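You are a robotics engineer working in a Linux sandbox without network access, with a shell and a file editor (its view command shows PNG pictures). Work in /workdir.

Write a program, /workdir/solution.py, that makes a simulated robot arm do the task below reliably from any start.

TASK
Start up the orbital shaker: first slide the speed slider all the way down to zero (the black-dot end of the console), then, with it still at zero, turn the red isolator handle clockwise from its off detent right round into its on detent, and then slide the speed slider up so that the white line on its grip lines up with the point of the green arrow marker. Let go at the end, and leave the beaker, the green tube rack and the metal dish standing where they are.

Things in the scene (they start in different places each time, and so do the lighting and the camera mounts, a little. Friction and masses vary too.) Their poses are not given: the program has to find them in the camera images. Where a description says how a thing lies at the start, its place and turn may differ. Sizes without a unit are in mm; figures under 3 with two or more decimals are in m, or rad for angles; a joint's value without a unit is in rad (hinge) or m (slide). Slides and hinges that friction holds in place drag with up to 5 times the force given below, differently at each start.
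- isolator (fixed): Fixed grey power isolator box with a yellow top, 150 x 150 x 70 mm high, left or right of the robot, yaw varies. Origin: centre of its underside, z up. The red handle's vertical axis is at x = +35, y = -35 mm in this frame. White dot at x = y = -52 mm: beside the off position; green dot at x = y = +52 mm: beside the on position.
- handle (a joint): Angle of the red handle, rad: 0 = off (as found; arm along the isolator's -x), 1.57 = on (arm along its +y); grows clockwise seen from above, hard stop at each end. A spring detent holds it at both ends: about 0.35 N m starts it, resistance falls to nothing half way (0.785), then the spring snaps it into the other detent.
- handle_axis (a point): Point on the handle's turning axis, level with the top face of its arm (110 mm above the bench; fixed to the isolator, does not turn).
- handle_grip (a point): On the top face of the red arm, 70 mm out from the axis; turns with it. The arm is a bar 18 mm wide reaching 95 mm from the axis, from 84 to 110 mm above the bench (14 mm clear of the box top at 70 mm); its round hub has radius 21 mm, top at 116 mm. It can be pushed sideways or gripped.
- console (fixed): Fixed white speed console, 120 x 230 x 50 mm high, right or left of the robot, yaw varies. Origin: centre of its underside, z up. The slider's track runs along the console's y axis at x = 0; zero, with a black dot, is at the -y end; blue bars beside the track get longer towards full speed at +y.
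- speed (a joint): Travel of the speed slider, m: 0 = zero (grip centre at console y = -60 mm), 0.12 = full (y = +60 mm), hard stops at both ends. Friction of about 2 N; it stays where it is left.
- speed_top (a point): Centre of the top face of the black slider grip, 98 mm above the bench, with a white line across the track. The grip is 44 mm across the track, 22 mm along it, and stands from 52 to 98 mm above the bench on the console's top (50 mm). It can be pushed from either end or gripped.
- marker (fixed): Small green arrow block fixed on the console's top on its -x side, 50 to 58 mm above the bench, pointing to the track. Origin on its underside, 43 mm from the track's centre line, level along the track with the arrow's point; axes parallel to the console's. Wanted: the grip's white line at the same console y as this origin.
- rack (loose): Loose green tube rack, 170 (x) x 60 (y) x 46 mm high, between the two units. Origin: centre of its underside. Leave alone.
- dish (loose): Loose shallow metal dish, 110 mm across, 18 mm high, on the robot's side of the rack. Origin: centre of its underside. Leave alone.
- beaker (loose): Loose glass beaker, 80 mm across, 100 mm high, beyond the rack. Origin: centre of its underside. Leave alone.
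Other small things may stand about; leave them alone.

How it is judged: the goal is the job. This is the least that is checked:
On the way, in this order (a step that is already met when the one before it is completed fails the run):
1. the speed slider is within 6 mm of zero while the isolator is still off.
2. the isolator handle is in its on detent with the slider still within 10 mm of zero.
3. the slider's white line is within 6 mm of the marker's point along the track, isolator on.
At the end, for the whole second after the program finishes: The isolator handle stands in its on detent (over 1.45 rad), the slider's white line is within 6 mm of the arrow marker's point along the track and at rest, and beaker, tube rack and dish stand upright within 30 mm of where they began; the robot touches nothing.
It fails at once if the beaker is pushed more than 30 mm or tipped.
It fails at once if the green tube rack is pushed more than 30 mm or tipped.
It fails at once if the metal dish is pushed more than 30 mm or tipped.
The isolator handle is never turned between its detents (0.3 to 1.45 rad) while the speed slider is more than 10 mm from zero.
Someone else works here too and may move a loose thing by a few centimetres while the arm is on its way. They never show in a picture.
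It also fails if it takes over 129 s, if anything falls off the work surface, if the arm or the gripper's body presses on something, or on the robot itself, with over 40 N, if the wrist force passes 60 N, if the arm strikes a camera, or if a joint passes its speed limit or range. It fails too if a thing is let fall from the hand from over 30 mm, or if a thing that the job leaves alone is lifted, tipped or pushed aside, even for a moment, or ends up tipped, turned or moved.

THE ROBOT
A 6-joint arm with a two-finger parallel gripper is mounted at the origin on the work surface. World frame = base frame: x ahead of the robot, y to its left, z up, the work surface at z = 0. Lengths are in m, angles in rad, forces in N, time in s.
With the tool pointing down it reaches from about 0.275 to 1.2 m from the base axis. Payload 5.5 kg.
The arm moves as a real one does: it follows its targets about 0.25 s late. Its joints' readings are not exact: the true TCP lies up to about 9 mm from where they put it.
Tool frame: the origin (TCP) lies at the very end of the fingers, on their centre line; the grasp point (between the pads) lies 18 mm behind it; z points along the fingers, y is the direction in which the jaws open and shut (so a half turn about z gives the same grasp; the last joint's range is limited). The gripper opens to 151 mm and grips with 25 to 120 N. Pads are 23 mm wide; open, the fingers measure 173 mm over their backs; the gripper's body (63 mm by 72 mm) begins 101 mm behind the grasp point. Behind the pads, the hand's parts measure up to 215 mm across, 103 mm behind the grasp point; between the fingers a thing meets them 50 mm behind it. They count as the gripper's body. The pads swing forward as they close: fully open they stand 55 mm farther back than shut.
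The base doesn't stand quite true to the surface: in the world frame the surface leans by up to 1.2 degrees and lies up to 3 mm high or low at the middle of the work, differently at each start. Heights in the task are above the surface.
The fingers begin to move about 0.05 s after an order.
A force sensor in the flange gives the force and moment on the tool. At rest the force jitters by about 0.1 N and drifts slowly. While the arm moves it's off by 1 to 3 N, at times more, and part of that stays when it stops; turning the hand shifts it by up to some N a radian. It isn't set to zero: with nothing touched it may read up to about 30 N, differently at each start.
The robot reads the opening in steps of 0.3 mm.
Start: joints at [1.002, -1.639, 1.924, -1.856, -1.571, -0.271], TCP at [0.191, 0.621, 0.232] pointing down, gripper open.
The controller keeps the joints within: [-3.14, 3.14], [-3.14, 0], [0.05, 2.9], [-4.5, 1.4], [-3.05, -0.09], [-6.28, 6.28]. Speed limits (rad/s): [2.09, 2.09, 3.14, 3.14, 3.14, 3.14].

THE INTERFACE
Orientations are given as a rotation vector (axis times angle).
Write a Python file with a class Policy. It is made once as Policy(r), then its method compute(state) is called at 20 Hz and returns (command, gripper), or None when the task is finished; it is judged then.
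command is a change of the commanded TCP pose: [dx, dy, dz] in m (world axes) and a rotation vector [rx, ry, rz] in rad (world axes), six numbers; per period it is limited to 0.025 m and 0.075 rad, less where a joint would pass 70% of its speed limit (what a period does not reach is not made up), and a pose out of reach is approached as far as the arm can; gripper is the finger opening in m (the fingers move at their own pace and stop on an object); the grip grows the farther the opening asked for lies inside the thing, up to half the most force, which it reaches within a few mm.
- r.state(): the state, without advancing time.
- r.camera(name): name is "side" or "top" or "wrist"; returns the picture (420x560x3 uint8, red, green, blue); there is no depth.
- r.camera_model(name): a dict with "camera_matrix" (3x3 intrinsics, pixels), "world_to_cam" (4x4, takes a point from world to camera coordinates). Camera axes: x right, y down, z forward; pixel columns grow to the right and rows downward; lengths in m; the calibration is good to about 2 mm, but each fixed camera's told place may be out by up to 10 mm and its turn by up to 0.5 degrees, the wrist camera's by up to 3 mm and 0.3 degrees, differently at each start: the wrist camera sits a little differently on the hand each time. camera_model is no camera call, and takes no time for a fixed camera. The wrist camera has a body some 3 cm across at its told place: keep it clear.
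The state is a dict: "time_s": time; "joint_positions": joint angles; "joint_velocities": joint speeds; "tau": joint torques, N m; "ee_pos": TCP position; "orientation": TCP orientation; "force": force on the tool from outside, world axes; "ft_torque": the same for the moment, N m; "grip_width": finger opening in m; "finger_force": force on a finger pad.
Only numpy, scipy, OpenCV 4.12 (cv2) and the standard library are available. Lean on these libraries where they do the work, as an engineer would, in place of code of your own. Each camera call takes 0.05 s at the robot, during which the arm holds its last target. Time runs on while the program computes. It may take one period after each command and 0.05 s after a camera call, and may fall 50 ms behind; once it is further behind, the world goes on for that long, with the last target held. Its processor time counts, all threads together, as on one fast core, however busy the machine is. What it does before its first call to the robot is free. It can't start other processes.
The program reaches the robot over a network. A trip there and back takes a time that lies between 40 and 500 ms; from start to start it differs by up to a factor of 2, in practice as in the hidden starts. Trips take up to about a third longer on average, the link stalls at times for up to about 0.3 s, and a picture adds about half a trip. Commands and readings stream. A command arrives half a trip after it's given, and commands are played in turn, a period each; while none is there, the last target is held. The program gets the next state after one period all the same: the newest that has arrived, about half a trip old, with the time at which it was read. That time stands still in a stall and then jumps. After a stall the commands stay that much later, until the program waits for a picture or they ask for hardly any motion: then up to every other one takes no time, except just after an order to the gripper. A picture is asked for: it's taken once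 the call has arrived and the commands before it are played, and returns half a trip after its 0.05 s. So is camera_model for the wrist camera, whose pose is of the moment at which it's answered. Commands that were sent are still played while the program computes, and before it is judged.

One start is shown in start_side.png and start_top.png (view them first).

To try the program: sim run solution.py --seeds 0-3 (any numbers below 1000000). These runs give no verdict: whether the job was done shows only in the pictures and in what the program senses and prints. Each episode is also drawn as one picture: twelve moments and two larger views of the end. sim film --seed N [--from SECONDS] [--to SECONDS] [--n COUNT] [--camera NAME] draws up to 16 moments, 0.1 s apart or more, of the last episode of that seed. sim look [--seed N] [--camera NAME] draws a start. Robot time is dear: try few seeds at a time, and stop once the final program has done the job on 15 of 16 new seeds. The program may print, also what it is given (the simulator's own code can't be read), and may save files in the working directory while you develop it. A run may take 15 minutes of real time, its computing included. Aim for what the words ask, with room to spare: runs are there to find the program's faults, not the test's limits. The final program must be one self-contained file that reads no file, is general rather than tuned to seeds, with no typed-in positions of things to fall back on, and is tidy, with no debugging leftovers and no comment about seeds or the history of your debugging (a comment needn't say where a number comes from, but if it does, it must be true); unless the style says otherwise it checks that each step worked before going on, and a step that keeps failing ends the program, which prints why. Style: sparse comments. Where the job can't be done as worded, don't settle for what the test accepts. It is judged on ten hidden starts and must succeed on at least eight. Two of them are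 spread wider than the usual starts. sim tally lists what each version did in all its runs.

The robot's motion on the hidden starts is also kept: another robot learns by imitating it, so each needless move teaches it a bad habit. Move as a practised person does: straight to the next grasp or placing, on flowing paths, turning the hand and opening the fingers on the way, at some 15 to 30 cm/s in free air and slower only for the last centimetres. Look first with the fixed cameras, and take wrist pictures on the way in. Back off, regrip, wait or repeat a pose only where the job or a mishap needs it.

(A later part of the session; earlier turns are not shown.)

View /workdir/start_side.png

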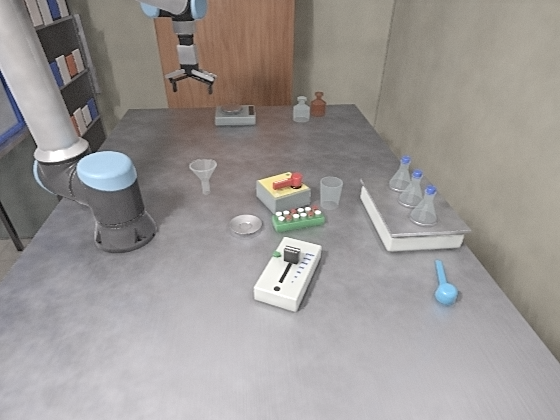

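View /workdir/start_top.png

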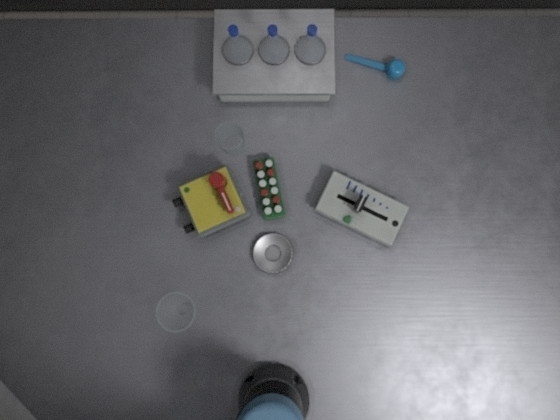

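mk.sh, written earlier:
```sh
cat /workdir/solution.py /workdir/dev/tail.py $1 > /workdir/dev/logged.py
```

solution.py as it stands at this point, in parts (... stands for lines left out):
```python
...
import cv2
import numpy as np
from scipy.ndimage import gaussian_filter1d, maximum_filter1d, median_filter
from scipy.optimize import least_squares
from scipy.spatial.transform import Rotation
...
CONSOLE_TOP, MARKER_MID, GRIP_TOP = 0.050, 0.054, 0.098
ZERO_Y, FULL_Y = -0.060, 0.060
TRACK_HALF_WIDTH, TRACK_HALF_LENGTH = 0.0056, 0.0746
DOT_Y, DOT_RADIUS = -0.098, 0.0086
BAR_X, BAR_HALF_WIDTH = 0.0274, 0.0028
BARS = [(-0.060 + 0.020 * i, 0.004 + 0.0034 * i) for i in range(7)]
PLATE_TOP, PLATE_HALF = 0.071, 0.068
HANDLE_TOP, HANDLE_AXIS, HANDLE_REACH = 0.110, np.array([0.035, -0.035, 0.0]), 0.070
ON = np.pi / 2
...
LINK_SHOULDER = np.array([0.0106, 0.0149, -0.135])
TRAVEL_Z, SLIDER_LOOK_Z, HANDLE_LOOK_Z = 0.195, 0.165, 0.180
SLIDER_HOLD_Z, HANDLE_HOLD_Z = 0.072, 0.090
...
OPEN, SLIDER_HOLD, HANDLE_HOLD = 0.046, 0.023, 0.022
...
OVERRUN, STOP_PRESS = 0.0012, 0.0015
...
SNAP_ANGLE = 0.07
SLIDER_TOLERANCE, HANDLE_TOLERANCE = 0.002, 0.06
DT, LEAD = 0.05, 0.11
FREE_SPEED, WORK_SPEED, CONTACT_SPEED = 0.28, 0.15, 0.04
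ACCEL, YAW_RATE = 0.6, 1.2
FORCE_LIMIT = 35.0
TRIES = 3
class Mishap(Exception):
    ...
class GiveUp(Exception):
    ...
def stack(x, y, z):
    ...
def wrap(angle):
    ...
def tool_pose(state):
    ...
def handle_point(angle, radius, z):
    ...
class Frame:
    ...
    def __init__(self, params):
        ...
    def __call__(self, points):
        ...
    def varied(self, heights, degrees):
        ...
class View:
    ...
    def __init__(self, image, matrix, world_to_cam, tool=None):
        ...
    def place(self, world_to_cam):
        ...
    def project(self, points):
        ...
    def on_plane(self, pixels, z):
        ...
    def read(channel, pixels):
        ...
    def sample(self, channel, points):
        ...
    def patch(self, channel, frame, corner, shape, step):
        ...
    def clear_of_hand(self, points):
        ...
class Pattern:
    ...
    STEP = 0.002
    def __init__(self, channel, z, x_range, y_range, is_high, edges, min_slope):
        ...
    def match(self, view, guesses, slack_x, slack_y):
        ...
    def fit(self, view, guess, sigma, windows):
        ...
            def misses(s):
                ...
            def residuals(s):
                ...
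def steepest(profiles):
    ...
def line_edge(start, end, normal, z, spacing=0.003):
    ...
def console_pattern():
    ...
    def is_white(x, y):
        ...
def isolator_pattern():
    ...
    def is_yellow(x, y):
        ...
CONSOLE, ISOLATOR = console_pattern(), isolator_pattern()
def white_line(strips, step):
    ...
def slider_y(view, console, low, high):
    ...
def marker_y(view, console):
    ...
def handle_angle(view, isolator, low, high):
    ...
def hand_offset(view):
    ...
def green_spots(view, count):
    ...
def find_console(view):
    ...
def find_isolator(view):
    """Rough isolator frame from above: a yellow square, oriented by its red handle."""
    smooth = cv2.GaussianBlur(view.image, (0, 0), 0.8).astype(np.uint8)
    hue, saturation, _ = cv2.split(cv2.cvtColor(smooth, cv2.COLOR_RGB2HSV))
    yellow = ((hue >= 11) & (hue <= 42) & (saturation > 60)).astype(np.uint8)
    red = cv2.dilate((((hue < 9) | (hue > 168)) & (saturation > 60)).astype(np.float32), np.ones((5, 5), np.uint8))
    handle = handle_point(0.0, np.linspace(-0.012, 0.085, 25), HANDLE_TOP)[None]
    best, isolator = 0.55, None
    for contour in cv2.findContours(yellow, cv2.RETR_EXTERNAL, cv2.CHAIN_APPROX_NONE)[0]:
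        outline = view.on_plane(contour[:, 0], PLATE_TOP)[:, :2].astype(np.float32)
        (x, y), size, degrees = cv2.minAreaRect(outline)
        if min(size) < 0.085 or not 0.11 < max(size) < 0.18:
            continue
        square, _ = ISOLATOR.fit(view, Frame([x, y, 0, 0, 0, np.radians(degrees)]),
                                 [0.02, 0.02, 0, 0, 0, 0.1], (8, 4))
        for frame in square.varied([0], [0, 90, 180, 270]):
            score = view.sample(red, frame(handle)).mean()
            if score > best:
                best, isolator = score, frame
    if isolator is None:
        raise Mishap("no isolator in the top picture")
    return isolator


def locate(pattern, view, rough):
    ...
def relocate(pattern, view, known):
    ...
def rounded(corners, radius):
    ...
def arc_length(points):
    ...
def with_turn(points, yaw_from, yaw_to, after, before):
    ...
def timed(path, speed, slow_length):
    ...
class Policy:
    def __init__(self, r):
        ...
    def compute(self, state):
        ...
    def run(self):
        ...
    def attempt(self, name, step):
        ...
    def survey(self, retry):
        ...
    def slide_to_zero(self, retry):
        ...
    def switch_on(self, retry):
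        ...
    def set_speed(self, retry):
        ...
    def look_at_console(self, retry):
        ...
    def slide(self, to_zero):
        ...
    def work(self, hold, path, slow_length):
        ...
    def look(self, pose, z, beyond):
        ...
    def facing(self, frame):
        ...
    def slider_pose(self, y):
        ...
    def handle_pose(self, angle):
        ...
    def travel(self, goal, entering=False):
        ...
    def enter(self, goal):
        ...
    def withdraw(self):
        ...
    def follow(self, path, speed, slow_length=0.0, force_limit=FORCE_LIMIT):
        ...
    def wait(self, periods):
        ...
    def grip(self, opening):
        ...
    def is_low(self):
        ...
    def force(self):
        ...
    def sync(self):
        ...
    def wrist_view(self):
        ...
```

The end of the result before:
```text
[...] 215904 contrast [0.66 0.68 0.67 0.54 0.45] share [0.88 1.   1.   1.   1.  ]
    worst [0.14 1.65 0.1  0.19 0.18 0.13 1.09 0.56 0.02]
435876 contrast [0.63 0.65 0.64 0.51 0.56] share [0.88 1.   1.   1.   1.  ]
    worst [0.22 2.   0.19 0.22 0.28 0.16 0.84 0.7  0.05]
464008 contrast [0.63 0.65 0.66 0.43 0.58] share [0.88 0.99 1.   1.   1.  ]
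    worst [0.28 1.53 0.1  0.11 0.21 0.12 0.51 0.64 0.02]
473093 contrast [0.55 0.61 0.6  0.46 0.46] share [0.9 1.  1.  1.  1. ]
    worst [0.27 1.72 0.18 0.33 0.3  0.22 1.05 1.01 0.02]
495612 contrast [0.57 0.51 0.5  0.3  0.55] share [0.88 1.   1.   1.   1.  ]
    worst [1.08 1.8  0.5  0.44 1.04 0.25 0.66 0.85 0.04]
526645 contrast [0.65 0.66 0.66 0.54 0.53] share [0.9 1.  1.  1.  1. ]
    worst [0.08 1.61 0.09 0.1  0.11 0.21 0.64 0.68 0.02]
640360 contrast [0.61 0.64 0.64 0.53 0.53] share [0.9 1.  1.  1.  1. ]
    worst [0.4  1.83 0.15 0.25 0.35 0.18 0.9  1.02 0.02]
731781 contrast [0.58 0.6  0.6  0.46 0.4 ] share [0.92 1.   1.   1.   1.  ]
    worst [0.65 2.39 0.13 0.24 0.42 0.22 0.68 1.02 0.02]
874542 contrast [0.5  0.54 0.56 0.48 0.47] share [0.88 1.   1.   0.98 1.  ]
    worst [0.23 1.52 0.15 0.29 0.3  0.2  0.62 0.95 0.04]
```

```bash
cd /workdir; cat > dev/fault.py <<'E'

_cnt = [0]
_rel, _ho = relocate, hand_offset
def relocate(*a):
    _cnt[0] += 1
    if _cnt[0] in (3, 5, 6): raise Mishap('injected')
    return _rel(*a)
def hand_offset(v):
    return _ho(v) - (0.005 if _cnt[0] == 0 else 0)
_sl = Policy.slide
def slide(self, to_zero):
    yield from _sl(self, to_zero)
    if to_zero and _cnt[0] < 3:
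        _cnt[0] = 3; raise Mishap('injected after zero')
Policy.slide = slide
E
sh dev/mk.sh dev/fault.py; sim run dev/logged.py --seeds 15
```

```bash
cd /workdir; for s in $(seq 40 99); do f=$(sim look --seed $s --camera top | awk '{print $2}'); cp $f data/top/$s.png; done
cat > dev/v8.py <<'E'
import sys,time; sys.path.insert(0,'/workdir')
from solution import *
np.set_printoptions(precision=2,suppress=True,linewidth=160)
K=np.array([[436.7969,0,283.9],[0,436.7969,208.0159],[0,0,1]]);T=np.array([[-0.0102,-0.9999,-0.0095,-0.0304],[-0.9908,0.0114,-0.1345,0.5359],[0.1346,0.008,-0.9909,1.1644],[0,0,0,1]])
out=[];A=[]
for s in range(40,100):
    im=cv2.imread(f'data/top/{s}.png'); v=View(im[...,::-1].copy(),K,T); t=time.time()
    try: c,y=find_console(v); i=find_isolator(v)
    except Mishap as e: print(s,e); out.append(cv2.resize(im,None,fx=2,fy=2)[220:600,160:960]); continue
    A.append([s,CONSOLE.match(v,[c],.004,.004)[0],time.time()-t,*c.params[[0,1,5]],*i.params[:2],wrap(i.yaw),y])
    im=cv2.resize(im,None,fx=2,fy=2)
    for P in (c([[0,DOT_Y,.05],[0,y,.098]]),i([[.035,-.035,.116],[-.06,-.035,.11],[.052,.052,.07]])):
        for u in v.project(P): cv2.circle(im,tuple(np.round(u*2+.5).astype(int)),6,(255,255,0),-1)
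    out.append(im[220:600,160:960])
A=np.array(A); print(A.min(0));print(A.max(0)); print(A[np.argsort(A[:,1])[:4]])
cv2.imwrite('m.png',cv2.resize(np.vstack([np.hstack(out[i:i+6]) for i in range(0,60,6)]),None,fx=.41,fy=.41,interpolation=cv2.INTER_AREA))
E
python3 dev/v8.py
```

View /workdir/m.png

```text
seed 15: ran (46.01 s, 0.05 s of it while the program computed)
  peaks (forces smoothed over 0.04 s; joint_speed as a share of its limit): {'wrist_N': 10.52, 'joint_speed': 0.44}
  printed:
      find_console [0.5898, -0.3457, 0.0, 0.0, 0.0, -0.1396] 0.06
      find_isolator [0.5245, 0.172, 0.0, 0.0, 0.0, 5.5299] 
     shot t=6.54 err [-0.   0.1 -0. ] w 0.0461
      hand_offset -0.0039 
      locate [0.5963, -0.3502, 0.0026, 0.0068, -0.0028, -0.1639] 
      slider_y 0.0502 
      marker_y 0.0357 
     shot t=10.47 err [-0.  0. -0.] w 0.0461
      relocate [0.5959, -0.3505, 0.0026, 0.0068, -0.0028, -0.1636] 
      slider_y -0.0549 
     shot t=12.43 err [ 0.  0. -0.] w 0.0461
      relocate [0.5959, -0.3506, 0.0026, 0.0068, -0.0028, -0.1634] 
      slider_y -0.06 
    sliding to zero: injected after zero
     shot t=15.39 err [-0.  0. -0.] w 0.0461
      hand_offset 0.005 
      locate [0.596, -0.3555, 0.0024, 0.0032, -0.0061, -0.1627] 
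      slider_y -0.0603 
      marker_y 0.0358 
     shot t=18.12 err [-0.  0. -0.] w 0.0461
      relocate [0.5947, -0.3554, 0.0025, 0.0032, -0.0061, -0.1633] 
      slider_y -0.0602 
     shot t=22.38 err [-0. -0. -0.] w 0.0461
      locate [0.5298, 0.1665, 0.0105, -0.0086, -0.0025, 5.5201] 
      handle_angle -0.0163 
     shot t=26.59 err [-0. -0. -0.] w 0.0461
    switching on: injected
     shot t=30.66 err [-0.  0. -0.] w 0.0461
      locate [0.5303, 0.1666, 0.0092, 0.0074, -0.0025, 5.5242] 
      handle_angle 1.5675 
     shot t=36.20 err [-0. -0. -0.] w 0.0461
    setting the speed: injected
     shot t=39.67 err [-0.  0. -0.] w 0.0461
      hand_offset -0.0 
      locate [0.5961, -0.3557, 0.0022, -0.002, -0.0078, -0.1645] 
      slider_y 0.0357 
      marker_y 0.0357 
     shot t=43.08 err [-0.  0.  0.] w 0.0461
      relocate [0.5948, -0.3551, 0.0022, -0.002, -0.0078, -0.1633] 
      marker_y 0.0355 
      slider_y 0.0354 
    done: slider -0.1 mm from the marker, isolator on
    id 604368
seed 15 drawn, picture: /workdir/pics/film_14_15.png
1 run
```

```text
[40.    0.7   0.05  0.42 -0.35 -0.52  0.43 -0.37 -0.87 -0.03]
[99.    0.86  0.09  0.68  0.34  0.51  0.65  0.35  0.69  0.05]
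[[63.    0.7   0.05  0.56  0.3  -0.21  0.58 -0.25 -0.23 -0.01]
 [78.    0.71  0.09  0.58  0.3  -0.17  0.56 -0.17  0.26  0.02]
 [72.    0.71  0.09  0.52  0.15 -0.49  0.43 -0.37 -0.55  0.  ]
 [42.    0.71  0.05  0.64 -0.23  0.24  0.59  0.15 -0.26  0.05]]
```

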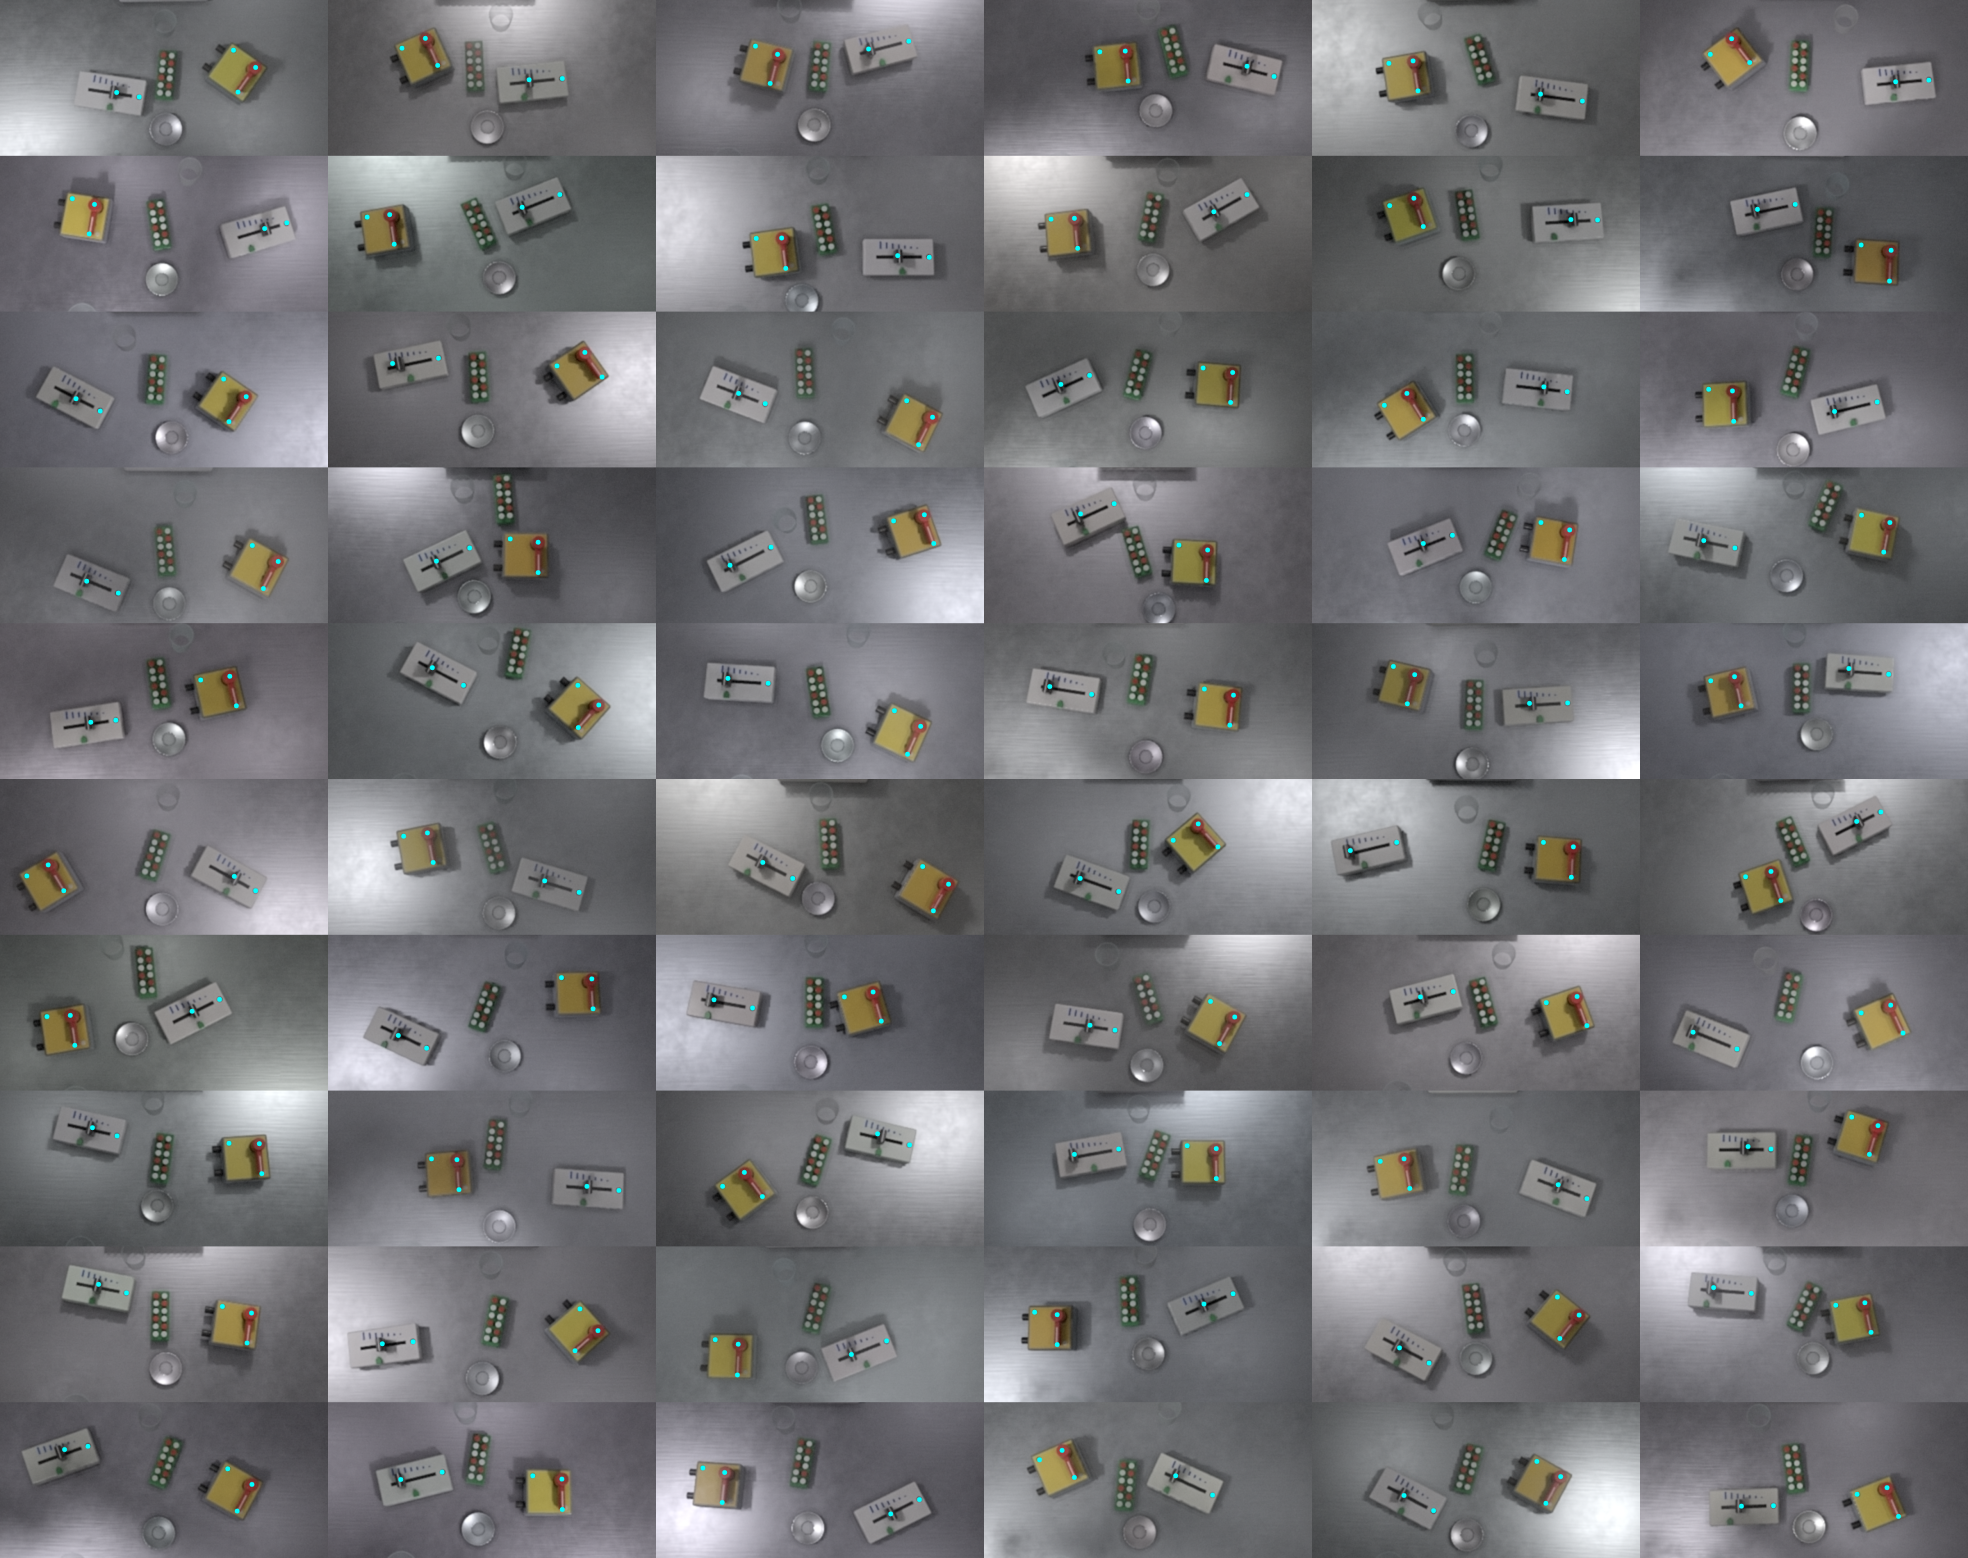

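```bash
cd /workdir; python3 - <<'E'
import sys; sys.path.insert(0,'/workdir')
from solution import *
np.set_printoptions(precision=2,suppress=True,linewidth=160)
K=np.array([[436.7969,0,283.9],[0,436.7969,208.0159],[0,0,1]]);T=np.array([[-0.0102,-0.9999,-0.0095,-0.0304],[-0.9908,0.0114,-0.1345,0.5359],[0.1346,0.008,-0.9909,1.1644],[0,0,0,1]])
A=[]
for s in range(100):
    v=View(cv2.imread(f'data/top/{s}.png')[...,::-1].copy(),K,T); i=find_isolator(v)
    h=cv2.cvtColor(cv2.GaussianBlur(v.image,(0,0),.8).astype(np.uint8),cv2.COLOR_RGB2HSV)
    g=lambda p:h[tuple(np.round(v.project(i(p))[::-1]).astype(int))].astype(int)
    y=g([-.02,.03,.07]); r=g([.035,-.035,.116]); A.append([*y,(r[0]+90)%180-90,r[1],np.percentile(h[100:320,60:500,1],90)])
A=np.array(A);print(np.percentile(A,[0,2,10,50,90,98,100],axis=0))
E
sed -n '/^class Policy/,$p' solution.py
```

```text
[[ 20.    78.   118.    -1.    88.     4.  ]
 [ 20.98 111.68 120.98   0.   100.9    4.  ]
 [ 21.9  127.   128.9    0.   128.     6.  ]
 [ 24.   136.5  146.5    0.   149.5    8.  ]
 [ 26.   146.1  166.1    1.1  163.1   13.  ]
 [ 28.   152.04 178.     2.   171.    14.04]
 [ 28.   154.   183.     3.   174.    19.  ]]
class Policy:
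    def __init__(self, r):
        self.r = r
        self.state = r.state()
        self.sync()
        self.opening = OPEN
        model = r.camera_model("wrist")
        self.wrist_matrix = model["camera_matrix"]
        self.tool_to_cam = model["world_to_cam"] @ tool_pose(r.state())
        self.console = self.isolator = self.slider = self.marker = None
        self.script = self.run()

    def compute(self, state):
        self.state = state
        command = next(self.script, None)
        return None if command is None else (command, self.opening)

    def run(self):
        try:
            yield from self.attempt("finding the units", self.survey)
            yield from self.attempt("sliding to zero", self.slide_to_zero)
            yield from self.attempt("switching on", self.switch_on)
            yield from self.attempt("setting the speed", self.set_speed)
            yield from self.withdraw()
            print(f"done: slider {1000 * (self.slider - self.marker):+.1f} mm from the marker, isolator on")
        except GiveUp as reason:
            print(f"stopped: {reason}")

    def attempt(self, name, step):
        for count in range(TRIES):
            try:
                return (yield from step(retry=count > 0))
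            except Mishap as mishap:
                print(f"{name}: {mishap}")
                if self.is_low():
                    yield from self.grip(OPEN)
                    yield from self.withdraw()
        raise GiveUp(f"{name} failed {TRIES} times")

    # Steps

    def survey(self, retry):
        model = self.r.camera_model("top")
        view = View(self.r.camera("top"), model["camera_matrix"], model["world_to_cam"])
        self.console, self.slider = find_console(view)
        self.isolator = find_isolator(view)
        yield from ()

    def slide_to_zero(self, retry):
        yield from self.look_at_console(retry)
        yield from self.enter(self.slider_pose(self.slider))
        yield from self.slide(to_zero=True)

    def switch_on(self, retry):
        # After a mishap the handle may stand anywhere, so its whole sweep has to be in view.
        beyond, farthest = (0.09, ON) if retry else (0.015, 0.0)
        view = yield from self.look(self.handle_pose(0.0), HANDLE_LOOK_Z, beyond)
        self.isolator = locate(ISOLATOR, view, self.isolator)
        start = handle_angle(view, self.isolator, 0.0, farthest)
        if start > ON - HANDLE_TOLERANCE:
            return
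        yield from self.enter(self.handle_pose(start))
        end = ON if retry else ON - SNAP_ANGLE
        arc = np.array([self.handle_pose(a) for a in np.linspace(start, end, 60)])
        view = yield from self.work(HANDLE_HOLD, arc, 0.004)
        angle = handle_angle(view, relocate(ISOLATOR, view, self.isolator), end - 0.15, ON)
        if angle < ON - HANDLE_TOLERANCE:
            raise Mishap(f"the handle stands at {angle:.2f} rad")

    def set_speed(self, retry):
        if retry:
            yield from self.look_at_console(retry)
            yield from self.enter(self.slider_pose(self.slider))
        else:
            yield from self.travel(self.slider_pose(self.slider), entering=True)
        yield from self.slide(to_zero=False)

    def look_at_console(self, retry):
        view = yield from self.look(self.slider_pose(self.slider), SLIDER_LOOK_Z, 0.02 if retry else 0.005)
        # The hand in the picture shows how the camera really sits along the jaws.
        self.tool_to_cam[:3, 3] += hand_offset(view) * self.tool_to_cam[:3, 1]
        view.place(self.tool_to_cam @ np.linalg.inv(view.tool))
        self.console = locate(CONSOLE, view, self.console)
        self.slider = slider_y(view, self.console, ZERO_Y, FULL_Y)
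        self.marker = marker_y(view, self.console)

    def slide(self, to_zero):
        """Take the slider between the open jaws to zero or to the marker, let go and check it."""
        goal = ZERO_Y if to_zero else self.marker
        overrun = np.sign(goal - self.slider) * OVERRUN
        target = self.slider_pose(goal + overrun - STOP_PRESS * to_zero)
        for _ in range(TRIES):
            view = yield from self.work(SLIDER_HOLD, np.array([self.pose, target]), 0.008)
            self.console = relocate(CONSOLE, view, self.console)
            if not to_zero:
                goal = self.marker = marker_y(view, self.console)
            self.slider = slider_y(view, self.console, goal, goal)
            miss = goal - max(self.slider, ZERO_Y)
            if abs(miss) < SLIDER_TOLERANCE:
                return
            last_overrun, overrun = overrun, np.sign(miss) * OVERRUN
            target = target + np.r_[(miss + overrun - last_overrun) * self.console.rot[:, 1], 0]
        raise Mishap(f"the slider stays {-1000 * miss:+.1f} mm off")

    def work(self, hold, path, slow_length):
        """Take hold, follow a path and let go; gives a wrist picture of the result."""
        yield from self.grip(hold)
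        yield from self.follow(path, WORK_SPEED, slow_length)
        yield from self.wait(2)
        yield from self.grip(OPEN)
        return self.wrist_view()

    def look(self, pose, z, beyond):
        """Wrist picture from above a pose and a little beyond it, where the fingers hide less."""
        x, y, _, yaw = pose
        yield from self.travel(np.array([x - beyond * np.cos(yaw), y - beyond * np.sin(yaw), z, yaw]))
        yield from self.wait(4)
        view = self.wrist_view()
        if np.linalg.norm(self.state["ee_pos"] - self.pose[:3]) > 0.004:
            self.sync()
        return view

    # Poses, as x, y, z, yaw. The wrist camera is kept on each unit's -x side.

    def facing(self, frame):
        return self.pose[3] + wrap(frame.yaw + np.pi - self.pose[3])

    def slider_pose(self, y):
        return np.r_[self.console([0, y, SLIDER_HOLD_Z]), self.facing(self.console)]

    def handle_pose(self, angle):
        point = self.isolator(handle_point(angle, HANDLE_REACH, HANDLE_HOLD_Z))
        return np.r_[point, self.facing(self.isolator) - angle]

    # Motion

    def travel(self, goal, entering=False):
        """Go over everything on the bench to a pose, turning the hand on the way."""
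        start, end = self.pose[:3], goal[:3]
        distance = np.linalg.norm((start - end)[:2])
        leaving = self.is_low()
        corners = [start]
        if leaving:
            corners.append(np.r_[start[:2], TRAVEL_Z])
        if entering:
            corners.append(np.r_[end[:2], TRAVEL_Z])
        elif distance > 0.16:
            corners.append(np.r_[(end + (start - end) * 0.08 / distance)[:2], TRAVEL_Z])
        path = with_turn(rounded(corners + [end], 0.07), self.pose[3], goal[3], 0.03 * leaving, 0.05 * entering)
        yield from self.follow(path, FREE_SPEED, 0.005 * entering)

    def enter(self, goal):
        """Come down from a look, lined up before the fingers pass the top of what they take."""
        points = rounded([self.pose[:3], goal[:3] + [0, 0, 0.055], goal[:3]], 0.025)
        yield from self.follow(with_turn(points, self.pose[3], goal[3], 0, 0.035), WORK_SPEED, 0.005)

    def withdraw(self):
        top = np.r_[self.pose[:2], SLIDER_LOOK_Z, self.pose[3]]
        yield from self.follow(np.array([self.pose, top]), FREE_SPEED, force_limit=np.inf)

    def follow(self, path, speed, slow_length=0.0, force_limit=FORCE_LIMIT):
        resting = self.force()
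        for target in timed(path, speed, slow_length):
            if np.linalg.norm(self.force() - resting) > force_limit:
                raise Mishap("the hand is blocked")
            step = target - self.pose
            step /= max(1.0, np.linalg.norm(step[:3]) / 0.02, abs(step[3]) / 0.068)
            self.pose = self.pose + step
            yield np.r_[step[:3], 0, 0, step[3]]

    def wait(self, periods):
        for _ in range(periods):
            yield np.zeros(6)

    def grip(self, opening):
        self.opening = opening
        yield from self.wait(4)

    # Sensing

    def is_low(self):
        return self.pose[2] < SLIDER_LOOK_Z - 0.025

    def force(self):
        return tool_pose(self.state)[:3, :3].T @ self.state["force"]

    def sync(self):
        tool = tool_pose(self.state)
        self.pose = np.r_[tool[:3, 3], np.arctan2(tool[1, 0], tool[0, 0])]

    def wrist_view(self):
        image = self.r.camera("wrist")
        self.state = self.r.state()
        tool = tool_pose(self.state)
        return View(image, self.wrist_matrix, self.tool_to_cam @ np.linalg.inv(tool), tool)
```

```bash
cd /workdir; python3 - <<'E'
s=open('solution.py').read()
def rep(a,b):
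    global s
    assert s.count(a)==1,a
    s=s.replace(a,b)
rep("""    yellow = ((hue >= 11) & (hue <= 42) & (saturation > 60)).astype(np.uint8)
    red = cv2.dilate((((hue < 9) | (hue > 168)) & (saturation > 60)).astype(np.float32), np.ones((5, 5), np.uint8))
""","""    vivid, kernel = saturation > 42, np.ones((5, 5), np.uint8)
    yellow = cv2.morphologyEx((vivid & (hue >= 11) & (hue <= 42)).astype(np.uint8), cv2.MORPH_OPEN, kernel)
    red = cv2.dilate((vivid & ((hue < 9) | (hue > 168))).astype(np.float32), kernel)
""")
rep("""        yield from self.enter(self.slider_pose(self.slider))
        yield from self.slide(to_zero=True)
""","""        if self.slider > ZERO_Y + SLIDER_TOLERANCE:
            yield from self.enter(self.slider_pose(self.slider))
            yield from self.slide(to_zero=True)
""")
rep("""            yield from self.look_at_console(retry)
            yield from self.enter(""","""            yield from self.look_at_console(retry)
            if abs(self.slider - self.marker) < SLIDER_TOLERANCE:
                return
            yield from self.enter(""")
rep("""self.slide_to_zero)
""","""self.slide_to_zero)
            print(f"slider at zero ({1000 * (self.slider - ZERO_Y):+.1f} mm)")
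""")
rep("""self.switch_on)
""","""self.switch_on)
            print(f"isolator on ({self.handle:.2f} rad)")
""")
rep("""            yield from self.withdraw()
            print(f"done: slider {1000 * (self.slider - self.marker):+.1f} mm from the marker, isolator on")
""","""            print(f"slider at the marker ({1000 * (self.slider - self.marker):+.1f} mm)")
            if self.is_low():
                yield from self.withdraw()
""")
rep("self.slider = self.marker = None","self.slider = self.marker = self.handle = None")
rep("""        start = handle_angle(view, self.isolator, 0.0, farthest)
        if start > ON - HANDLE_TOLERANCE:
            return
        yield from self.enter(self.handle_pose(start))
""","""        self.handle = handle_angle(view, self.isolator, 0.0, farthest)
        if self.handle > ON - HANDLE_TOLERANCE:
            return
        yield from self.enter(self.handle_pose(self.handle))
""")
rep("np.linspace(start, end, 60)","np.linspace(self.handle, end, 60)")
rep("""        angle = handle_angle(view, relocate(ISOLATOR, view, self.isolator), end - 0.15, ON)
        if angle < ON - HANDLE_TOLERANCE:
            raise Mishap(f"the handle stands at {angle:.2f} rad")""","""        self.handle = handle_angle(view, relocate(ISOLATOR, view, self.isolator), end - 0.15, ON)
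        if self.handle < ON - HANDLE_TOLERANCE:
            raise Mishap(f"the handle stands at {self.handle:.2f} rad")""")
open('solution.py','w').write(s)
E
sed -i 's/range(40,100)/range(0,100)/' dev/v8.py; python3 dev/v8.py; sim run solution.py --seeds 1000-1003
```

```text
[ 0.    0.67  0.04  0.42 -0.37 -0.52  0.42 -0.37 -0.87 -0.03]
[99.    0.87  0.08  0.68  0.35  0.51  0.65  0.35  0.71  0.06]
[[34.    0.67  0.04  0.57 -0.22  0.37  0.5   0.25 -0.11  0.  ]
 [25.    0.7   0.04  0.43 -0.35  0.31  0.42  0.26 -0.02  0.05]
 [63.    0.7   0.04  0.56  0.3  -0.21  0.58 -0.25 -0.23 -0.01]
 [78.    0.71  0.08  0.58  0.3  -0.17  0.56 -0.17  0.26  0.02]]
seed 1000: ran (22.68 s)
  peaks (forces smoothed over 0.04 s; joint_speed as a share of its limit): {'wrist_N': 14.6, 'joint_speed': 0.51}
  printed:
    slider at zero (-0.9 mm)
    isolator on (1.54 rad)
    slider at the marker (-0.9 mm)
seed 1001: ran (26.37 s, 0.06 s of it while the program computed)
  peaks (forces smoothed over 0.04 s; joint_speed as a share of its limit): {'wrist_N': 12.73, 'joint_speed': 0.45}
  printed:
    slider at zero (-0.3 mm)
    isolator on (1.56 rad)
    slider at the marker (-1.2 mm)
seed 1002: ran (23.45 s)
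  peaks (forces smoothed over 0.04 s; joint_speed as a share of its limit): {'wrist_N': 11.16, 'joint_speed': 0.45}
  printed:
    slider at zero (-1.0 mm)
    isolator on (1.57 rad)
    slider at the marker (+0.1 mm)
seed 1003: ran (27.12 s)
  peaks (forces smoothed over 0.04 s; joint_speed as a share of its limit): {'wrist_N': 14.47, 'joint_speed': 0.46}
  printed:
    slider at zero (+0.3 mm)
    isolator on (1.56 rad)
    slider at the marker (+0.9 mm)
seed 1000 drawn, picture: /workdir/pics/film_18_1000.png
seed 1001 drawn, picture: /workdir/pics/film_18_1001.png
seed 1002 drawn, picture: /workdir/pics/film_18_1002.png
seed 1003 drawn, picture: /workdir/pics/film_18_1003.png
4 run
```

View /workdir/pics/film_18_1000.png

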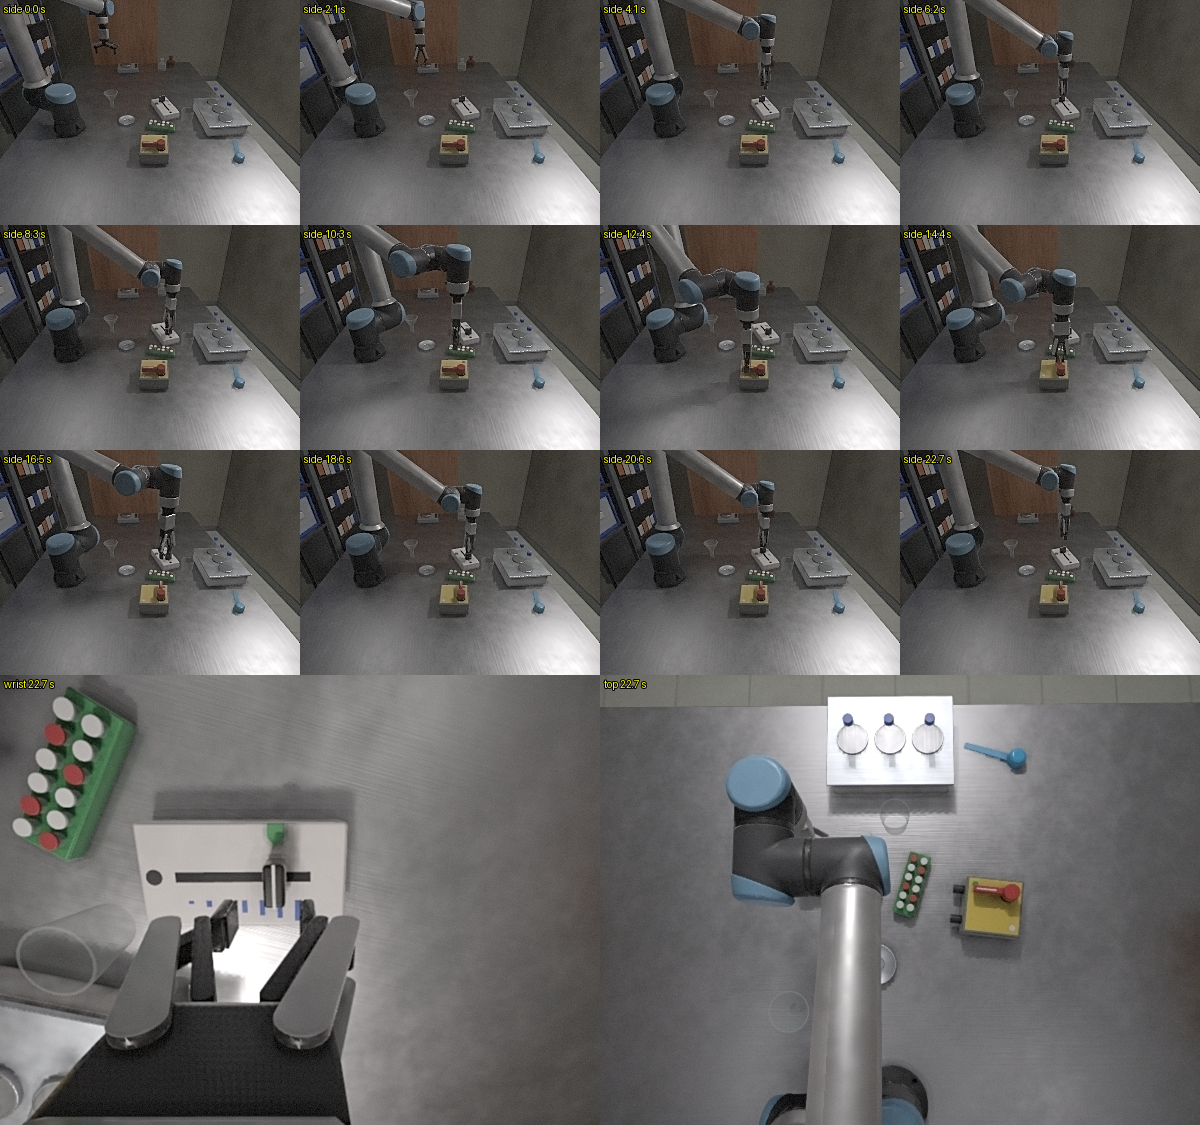

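```bash
cd /workdir; sim run solution.py --seeds 1004-1009 | grep -v drawn;  sim run solution.py --seeds 1010-1015 | grep -v drawn; python3 - <<'E'
import cv2,glob,numpy as np
T=[]
for s in range(1000,1016):
    im=cv2.imread(sorted(glob.glob(f'pics/film_*_{s}.png'))[-1])
    t=np.hstack([im[780:960,120:420],cv2.resize(im[755:1055,700:1100],(240,180),interpolation=cv2.INTER_AREA)]); cv2.putText(t,str(s),(3,14),0,.5,(0,255,255)); T.append(t)
T+=[T[0]*0]*2
cv2.imwrite('m.png',np.vstack([np.hstack(T[i:i+3]) for i in range(0,18,3)]))
E
```

View /workdir/m.png

```text
seed 1004: ran (23.87 s)
  peaks (forces smoothed over 0.04 s; joint_speed as a share of its limit): {'wrist_N': 13.21, 'joint_speed': 0.53}
  printed:
    slider at zero (+0.6 mm)
    isolator on (1.56 rad)
    slider at the marker (-0.2 mm)
seed 1005: ran (26.42 s)
  peaks (forces smoothed over 0.04 s; joint_speed as a share of its limit): {'wrist_N': 14.25, 'joint_speed': 0.49}
  printed:
    slider at zero (-1.3 mm)
    isolator on (1.57 rad)
    slider at the marker (-1.2 mm)
seed 1006: ran (22.51 s)
  peaks (forces smoothed over 0.04 s; joint_speed as a share of its limit): {'wrist_N': 9.95, 'joint_speed': 0.54}
  printed:
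    slider at zero (-2.6 mm)
    isolator on (1.55 rad)
    slider at the marker (+0.4 mm)
seed 1007: ran (24.41 s)
  peaks (forces smoothed over 0.04 s; joint_speed as a share of its limit): {'wrist_N': 12.47, 'joint_speed': 0.5}
  printed:
    slider at zero (-1.2 mm)
    isolator on (1.55 rad)
    slider at the marker (-0.5 mm)
seed 1008: ran (25.3 s)
  peaks (forces smoothed over 0.04 s; joint_speed as a share of its limit): {'wrist_N': 15.72, 'joint_speed': 0.5}
  printed:
    slider at zero (-0.9 mm)
    isolator on (1.55 rad)
    slider at the marker (+1.1 mm)
seed 1009: ran (26.02 s)
  peaks (forces smoothed over 0.04 s; joint_speed as a share of its limit): {'wrist_N': 12.47, 'joint_speed': 0.49}
  printed:
    slider at zero (-0.4 mm)
    isolator on (1.56 rad)
    slider at the marker (-0.8 mm)
6 run
seed 1010: ran (22.42 s)
  peaks (forces smoothed over 0.04 s; joint_speed as a share of its limit): {'wrist_N': 7.9, 'joint_speed': 0.5}
  printed:
    slider at zero (-2.7 mm)
    isolator on (1.56 rad)
    slider at the marker (+0.8 mm)
seed 1011: ran (24.68 s)
  peaks (forces smoothed over 0.04 s; joint_speed as a share of its limit): {'wrist_N': 23.13, 'joint_speed': 0.48}
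  printed:
    slider at zero (+1.9 mm)
    isolator on (1.56 rad)
    slider at the marker (-0.8 mm)
seed 1012: ran (25.0 s)
  peaks (forces smoothed over 0.04 s; joint_speed as a share of its limit): {'wrist_N': 8.38, 'joint_speed': 0.46}
  printed:
    slider at zero (-0.9 mm)
    isolator on (1.56 rad)
    slider at the marker (-0.4 mm)
seed 1013: ran (24.19 s)
  peaks (forces smoothed over 0.04 s; joint_speed as a share of its limit): {'wrist_N': 10.22, 'joint_speed': 0.54}
  printed:
    slider at zero (-1.8 mm)
    isolator on (1.57 rad)
    slider at the marker (+0.3 mm)
seed 1014: ran (22.76 s)
  peaks (forces smoothed over 0.04 s; joint_speed as a share of its limit): {'wrist_N': 15.21, 'joint_speed': 0.53}
  printed:
    slider at zero (-0.6 mm)
    isolator on (1.57 rad)
    slider at the marker (-1.1 mm)
seed 1015: ran (23.39 s)
  peaks (forces smoothed over 0.04 s; joint_speed as a share of its limit): {'wrist_N': 11.12, 'joint_speed': 0.49}
  printed:
    slider at zero (-1.5 mm)
    isolator on (1.56 rad)
    slider at the marker (-0.2 mm)
6 run
```

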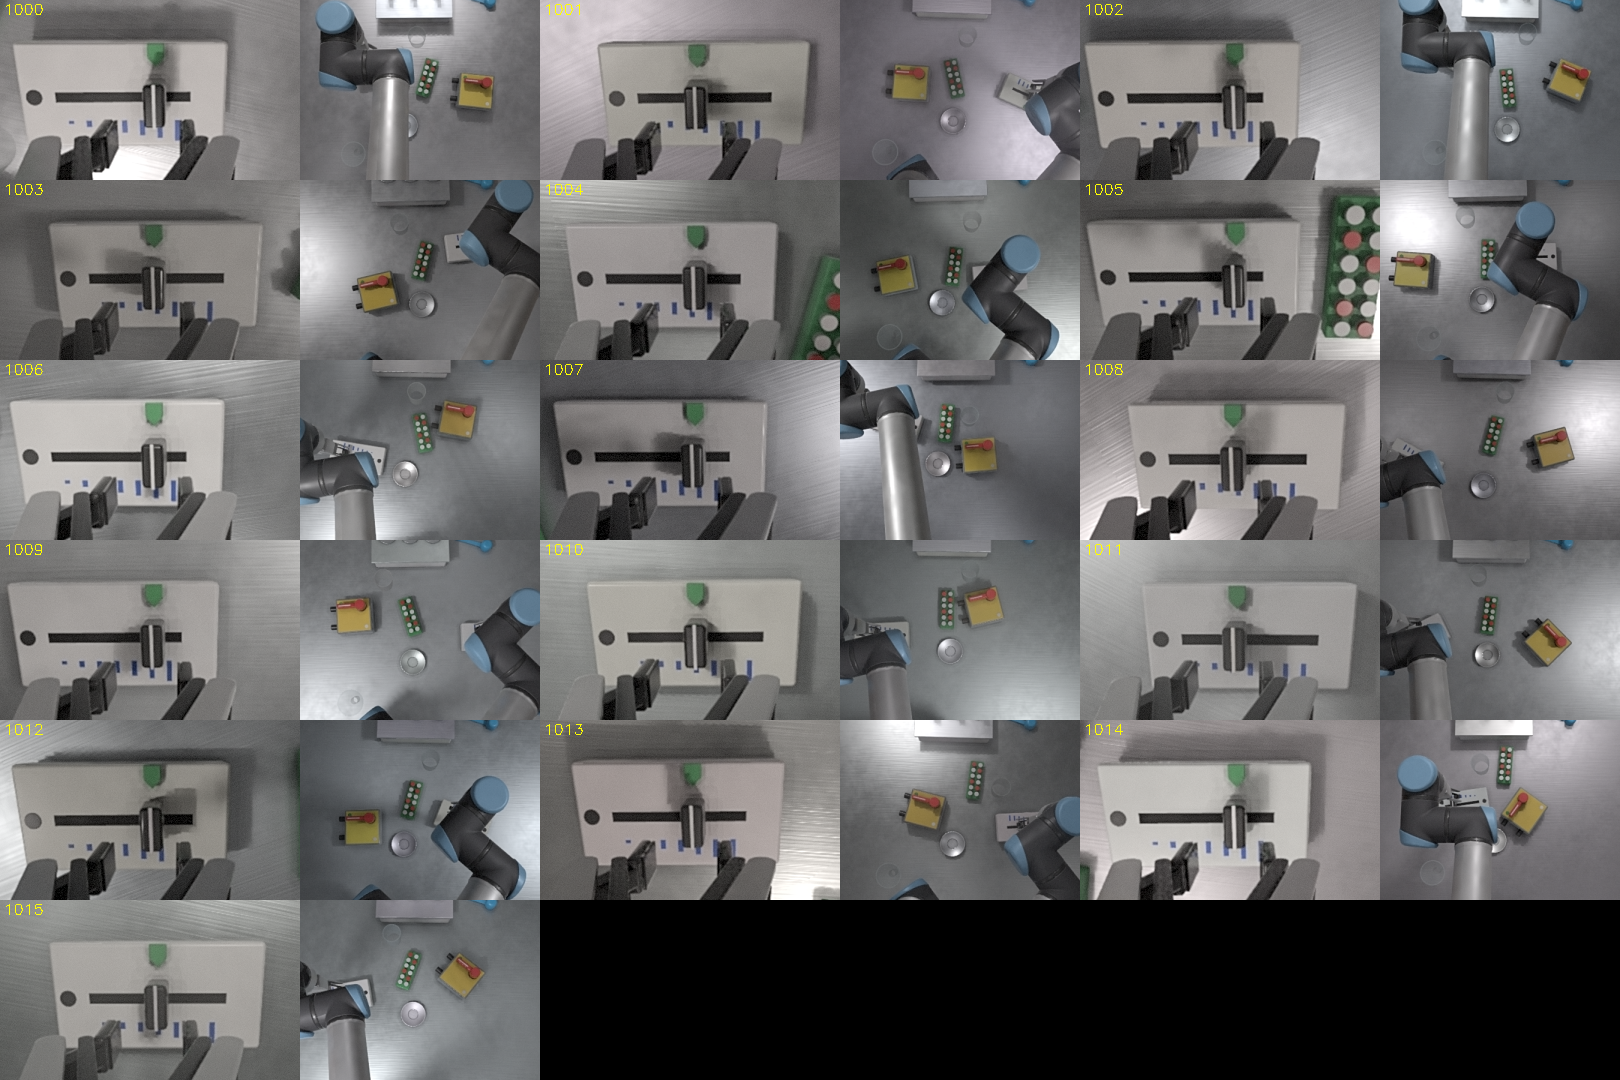

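```bash
cd /workdir; cat > dev/stop.py <<'E'

def run(self):
    yield from self.survey(False)
    yield from self.slide_to_zero(False)
    y = ZERO_Y + 0.004
    yield from self.follow(np.array([self.pose, self.slider_pose(ZERO_Y)]), 0.02)
    yield from self.wait(10)
    f0 = self.force()
    yield from self.grip(SLIDER_HOLD)
    yield from self.follow(np.array([self.pose, self.slider_pose(y)]), 0.02)
    while y > ZERO_Y - 0.007:
        y -= 0.001
        yield from self.follow(np.array([self.pose, self.slider_pose(y)]), 0.02)
        yield from self.wait(14)
        f = self.force() - f0
        print('   y %.0f' % ((y - ZERO_Y) * 1e3), f.round(1), 'defl %.2f' % (((self.state['ee_pos'] - self.pose[:3]) @ self.console.rot[:, 1]) * 1e3))
        if abs(f[1]) > 22: break
    yield from self.grip(OPEN)
    for k in range(2):
        v = self.wrist_view(); slider_y(v, relocate(CONSOLE, v, self.console), ZERO_Y, ZERO_Y)
        yield from self.wait(20)
Policy.run = run
E
sh dev/mk.sh dev/stop.py; for s in 1010 1011 1006; do sim run dev/logged.py --seeds $s; done
```

```text
seed 1010: ran (24.29 s)
  peaks (forces smoothed over 0.04 s; joint_speed as a share of its limit): {'wrist_N': 23.87, 'joint_speed': 0.5}
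  printed:
      find_console [0.4532, 0.2982, 0.0, 0.0, 0.0, 0.0698] 0.04600000000000011
      find_isolator [0.5871, -0.1405, 0.0, 0.0, 0.0, 0.2443] 
     shot t=4.11 err [0. 0. 0.] w 0.0461
      hand_offset 0.0003 
      locate [0.4618, 0.2969, 0.0051, -0.0098, 0.0013, 0.0532] 
      slider_y 0.0532 
      marker_y 0.0018 
     shot t=7.72 err [0. 0. 0.] w 0.0461
      relocate [0.4629, 0.2979, 0.0052, -0.0098, 0.0013, 0.0508] 
      slider_y -0.0627 
       y 3 [ 0.1 -0.2  0. ] defl -0.01
       y 2 [-0.3  2.6  0.2] defl 0.24
       y 1 [-0.4  5.   0.5] defl 0.38
       y 0 [-0.6  4.8  0.9] defl 0.36
       y -1 [-1.2  4.6  1.2] defl 0.36
       y -2 [-1.4  4.9  1.7] defl 0.38
       y -3 [-1.7  4.8  2.5] defl 0.37
       y -4 [-2.1  8.9  2.9] defl 0.73
       y -5 [-2.8 16.4  3.9] defl 1.28
       y -6 [-3.6 23.4  4.6] defl 1.84
     shot t=20.05 err [0. 0. 0.] w 0.0461
      relocate [0.4625, 0.2977, 0.0053, -0.0098, 0.0013, 0.0532] 
      slider_y -0.0627 
     shot t=21.62 err [-0.  0.  0.] w 0.0461
      relocate [0.4626, 0.2977, 0.0053, -0.0098, 0.0013, 0.0524] 
      slider_y -0.0626 
    id 290999
seed 1010 drawn, picture: /workdir/pics/film_31_1010.png
1 run
seed 1011: ran (23.52 s)
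  peaks (forces smoothed over 0.04 s; joint_speed as a share of its limit): {'wrist_N': 33.19, 'joint_speed': 0.48}
  printed:
      find_console [0.4947, 0.3102, 0.0, 0.0, 0.0, 0.4712] 0.04400000000000011
      find_isolator [0.469, -0.2437, 0.0, 0.0, 0.0, 5.474] 
     shot t=4.13 err [-0.  0. -0.] w 0.0461
      hand_offset -0.0016 
      locate [0.4846, 0.3096, 0.0112, 0.0277, -0.0018, 0.4785] 
      slider_y 0.0311 
      marker_y -0.0126 
     shot t=7.58 err [-0.  0. -0.] w 0.0461
      relocate [0.4856, 0.3074, 0.0112, 0.0277, -0.0018, 0.4799] 
      slider_y -0.0574 
     shot t=9.07 err [-0.  0. -0.] w 0.0461
      relocate [0.4857, 0.3074, 0.0111, 0.0277, -0.0018, 0.4804] 
      slider_y -0.0581 
       y 3 [ 0.5 -0.9  0.2] defl 0.01
       y 2 [ 0.9  1.7 -1.2] defl 0.21
       y 1 [ 0.9  2.9 -1.8] defl 0.28
       y 0 [ 0.8  3.3 -2.2] defl 0.28
       y -1 [ 1.8  7.1 -4.4] defl 0.58
       y -2 [ 2.9 14.5 -8.8] defl 1.17
       y -3 [  4.   21.5 -12.7] defl 1.76
       y -4 [  5.   28.1 -16.8] defl 2.35
     shot t=19.30 err [-0.  0. -0.] w 0.0461
      relocate [0.4857, 0.3075, 0.011, 0.0277, -0.0018, 0.4801] 
      slider_y -0.0581 
     shot t=20.83 err [ 0. -0. -0.] w 0.0461
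      relocate [0.4857, 0.3075, 0.011, 0.0277, -0.0018, 0.4801] 
      slider_y -0.0581 
    id 998724
seed 1011 drawn, picture: /workdir/pics/film_32_1011.png
1 run
seed 1006: ran (23.92 s)
  peaks (forces smoothed over 0.04 s; joint_speed as a share of its limit): {'wrist_N': 23.93, 'joint_speed': 0.54}
  printed:
      find_console [0.4566, 0.2287, 0.0, 0.0, 0.0, -0.1396] 0.006000000000000075
      find_isolator [0.6268, -0.2033, 0.0, 0.0, 0.0, 6.1134] 
     shot t=4.11 err [-0.   0.1  0. ] w 0.0461
      hand_offset -0.0017 
      locate [0.4601, 0.2265, 0.0053, -0.0033, 0.0033, -0.1584] 
      slider_y 0.0134 
      marker_y 0.0406 
     shot t=7.34 err [-0. -0. -0.] w 0.0461
      relocate [0.4611, 0.2273, 0.0055, -0.0033, 0.0033, -0.1594] 
      slider_y -0.0626 
       y 3 [-0.2 -1.2 -1.7] defl -0.03
       y 2 [ 0.   3.6 -0.4] defl 0.25
       y 1 [-0.1  6.4  0.5] defl 0.50
       y 0 [-0.7  6.3  0.9] defl 0.48
       y -1 [-0.7  6.6  1.5] defl 0.41
       y -2 [-1.2  6.4  2.1] defl 0.49
       y -3 [-1.7  6.4  2.7] defl 0.48
       y -4 [-2.2  9.1  3.7] defl 0.68
       y -5 [-2.7 16.2  4.5] defl 1.21
       y -6 [-3.3 23.4  5.5] defl 1.72
     shot t=19.70 err [-0. -0. -0.] w 0.0461
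      relocate [0.461, 0.2273, 0.0056, -0.0033, 0.0033, -0.1607] 
      slider_y -0.0627 
     shot t=21.23 err [-0.  0. -0.] w 0.0461
      relocate [0.461, 0.2274, 0.0056, -0.0033, 0.0033, -0.1606] 
      slider_y -0.0627 
    id 036965
seed 1006 drawn, picture: /workdir/pics/film_33_1006.png
1 run
```

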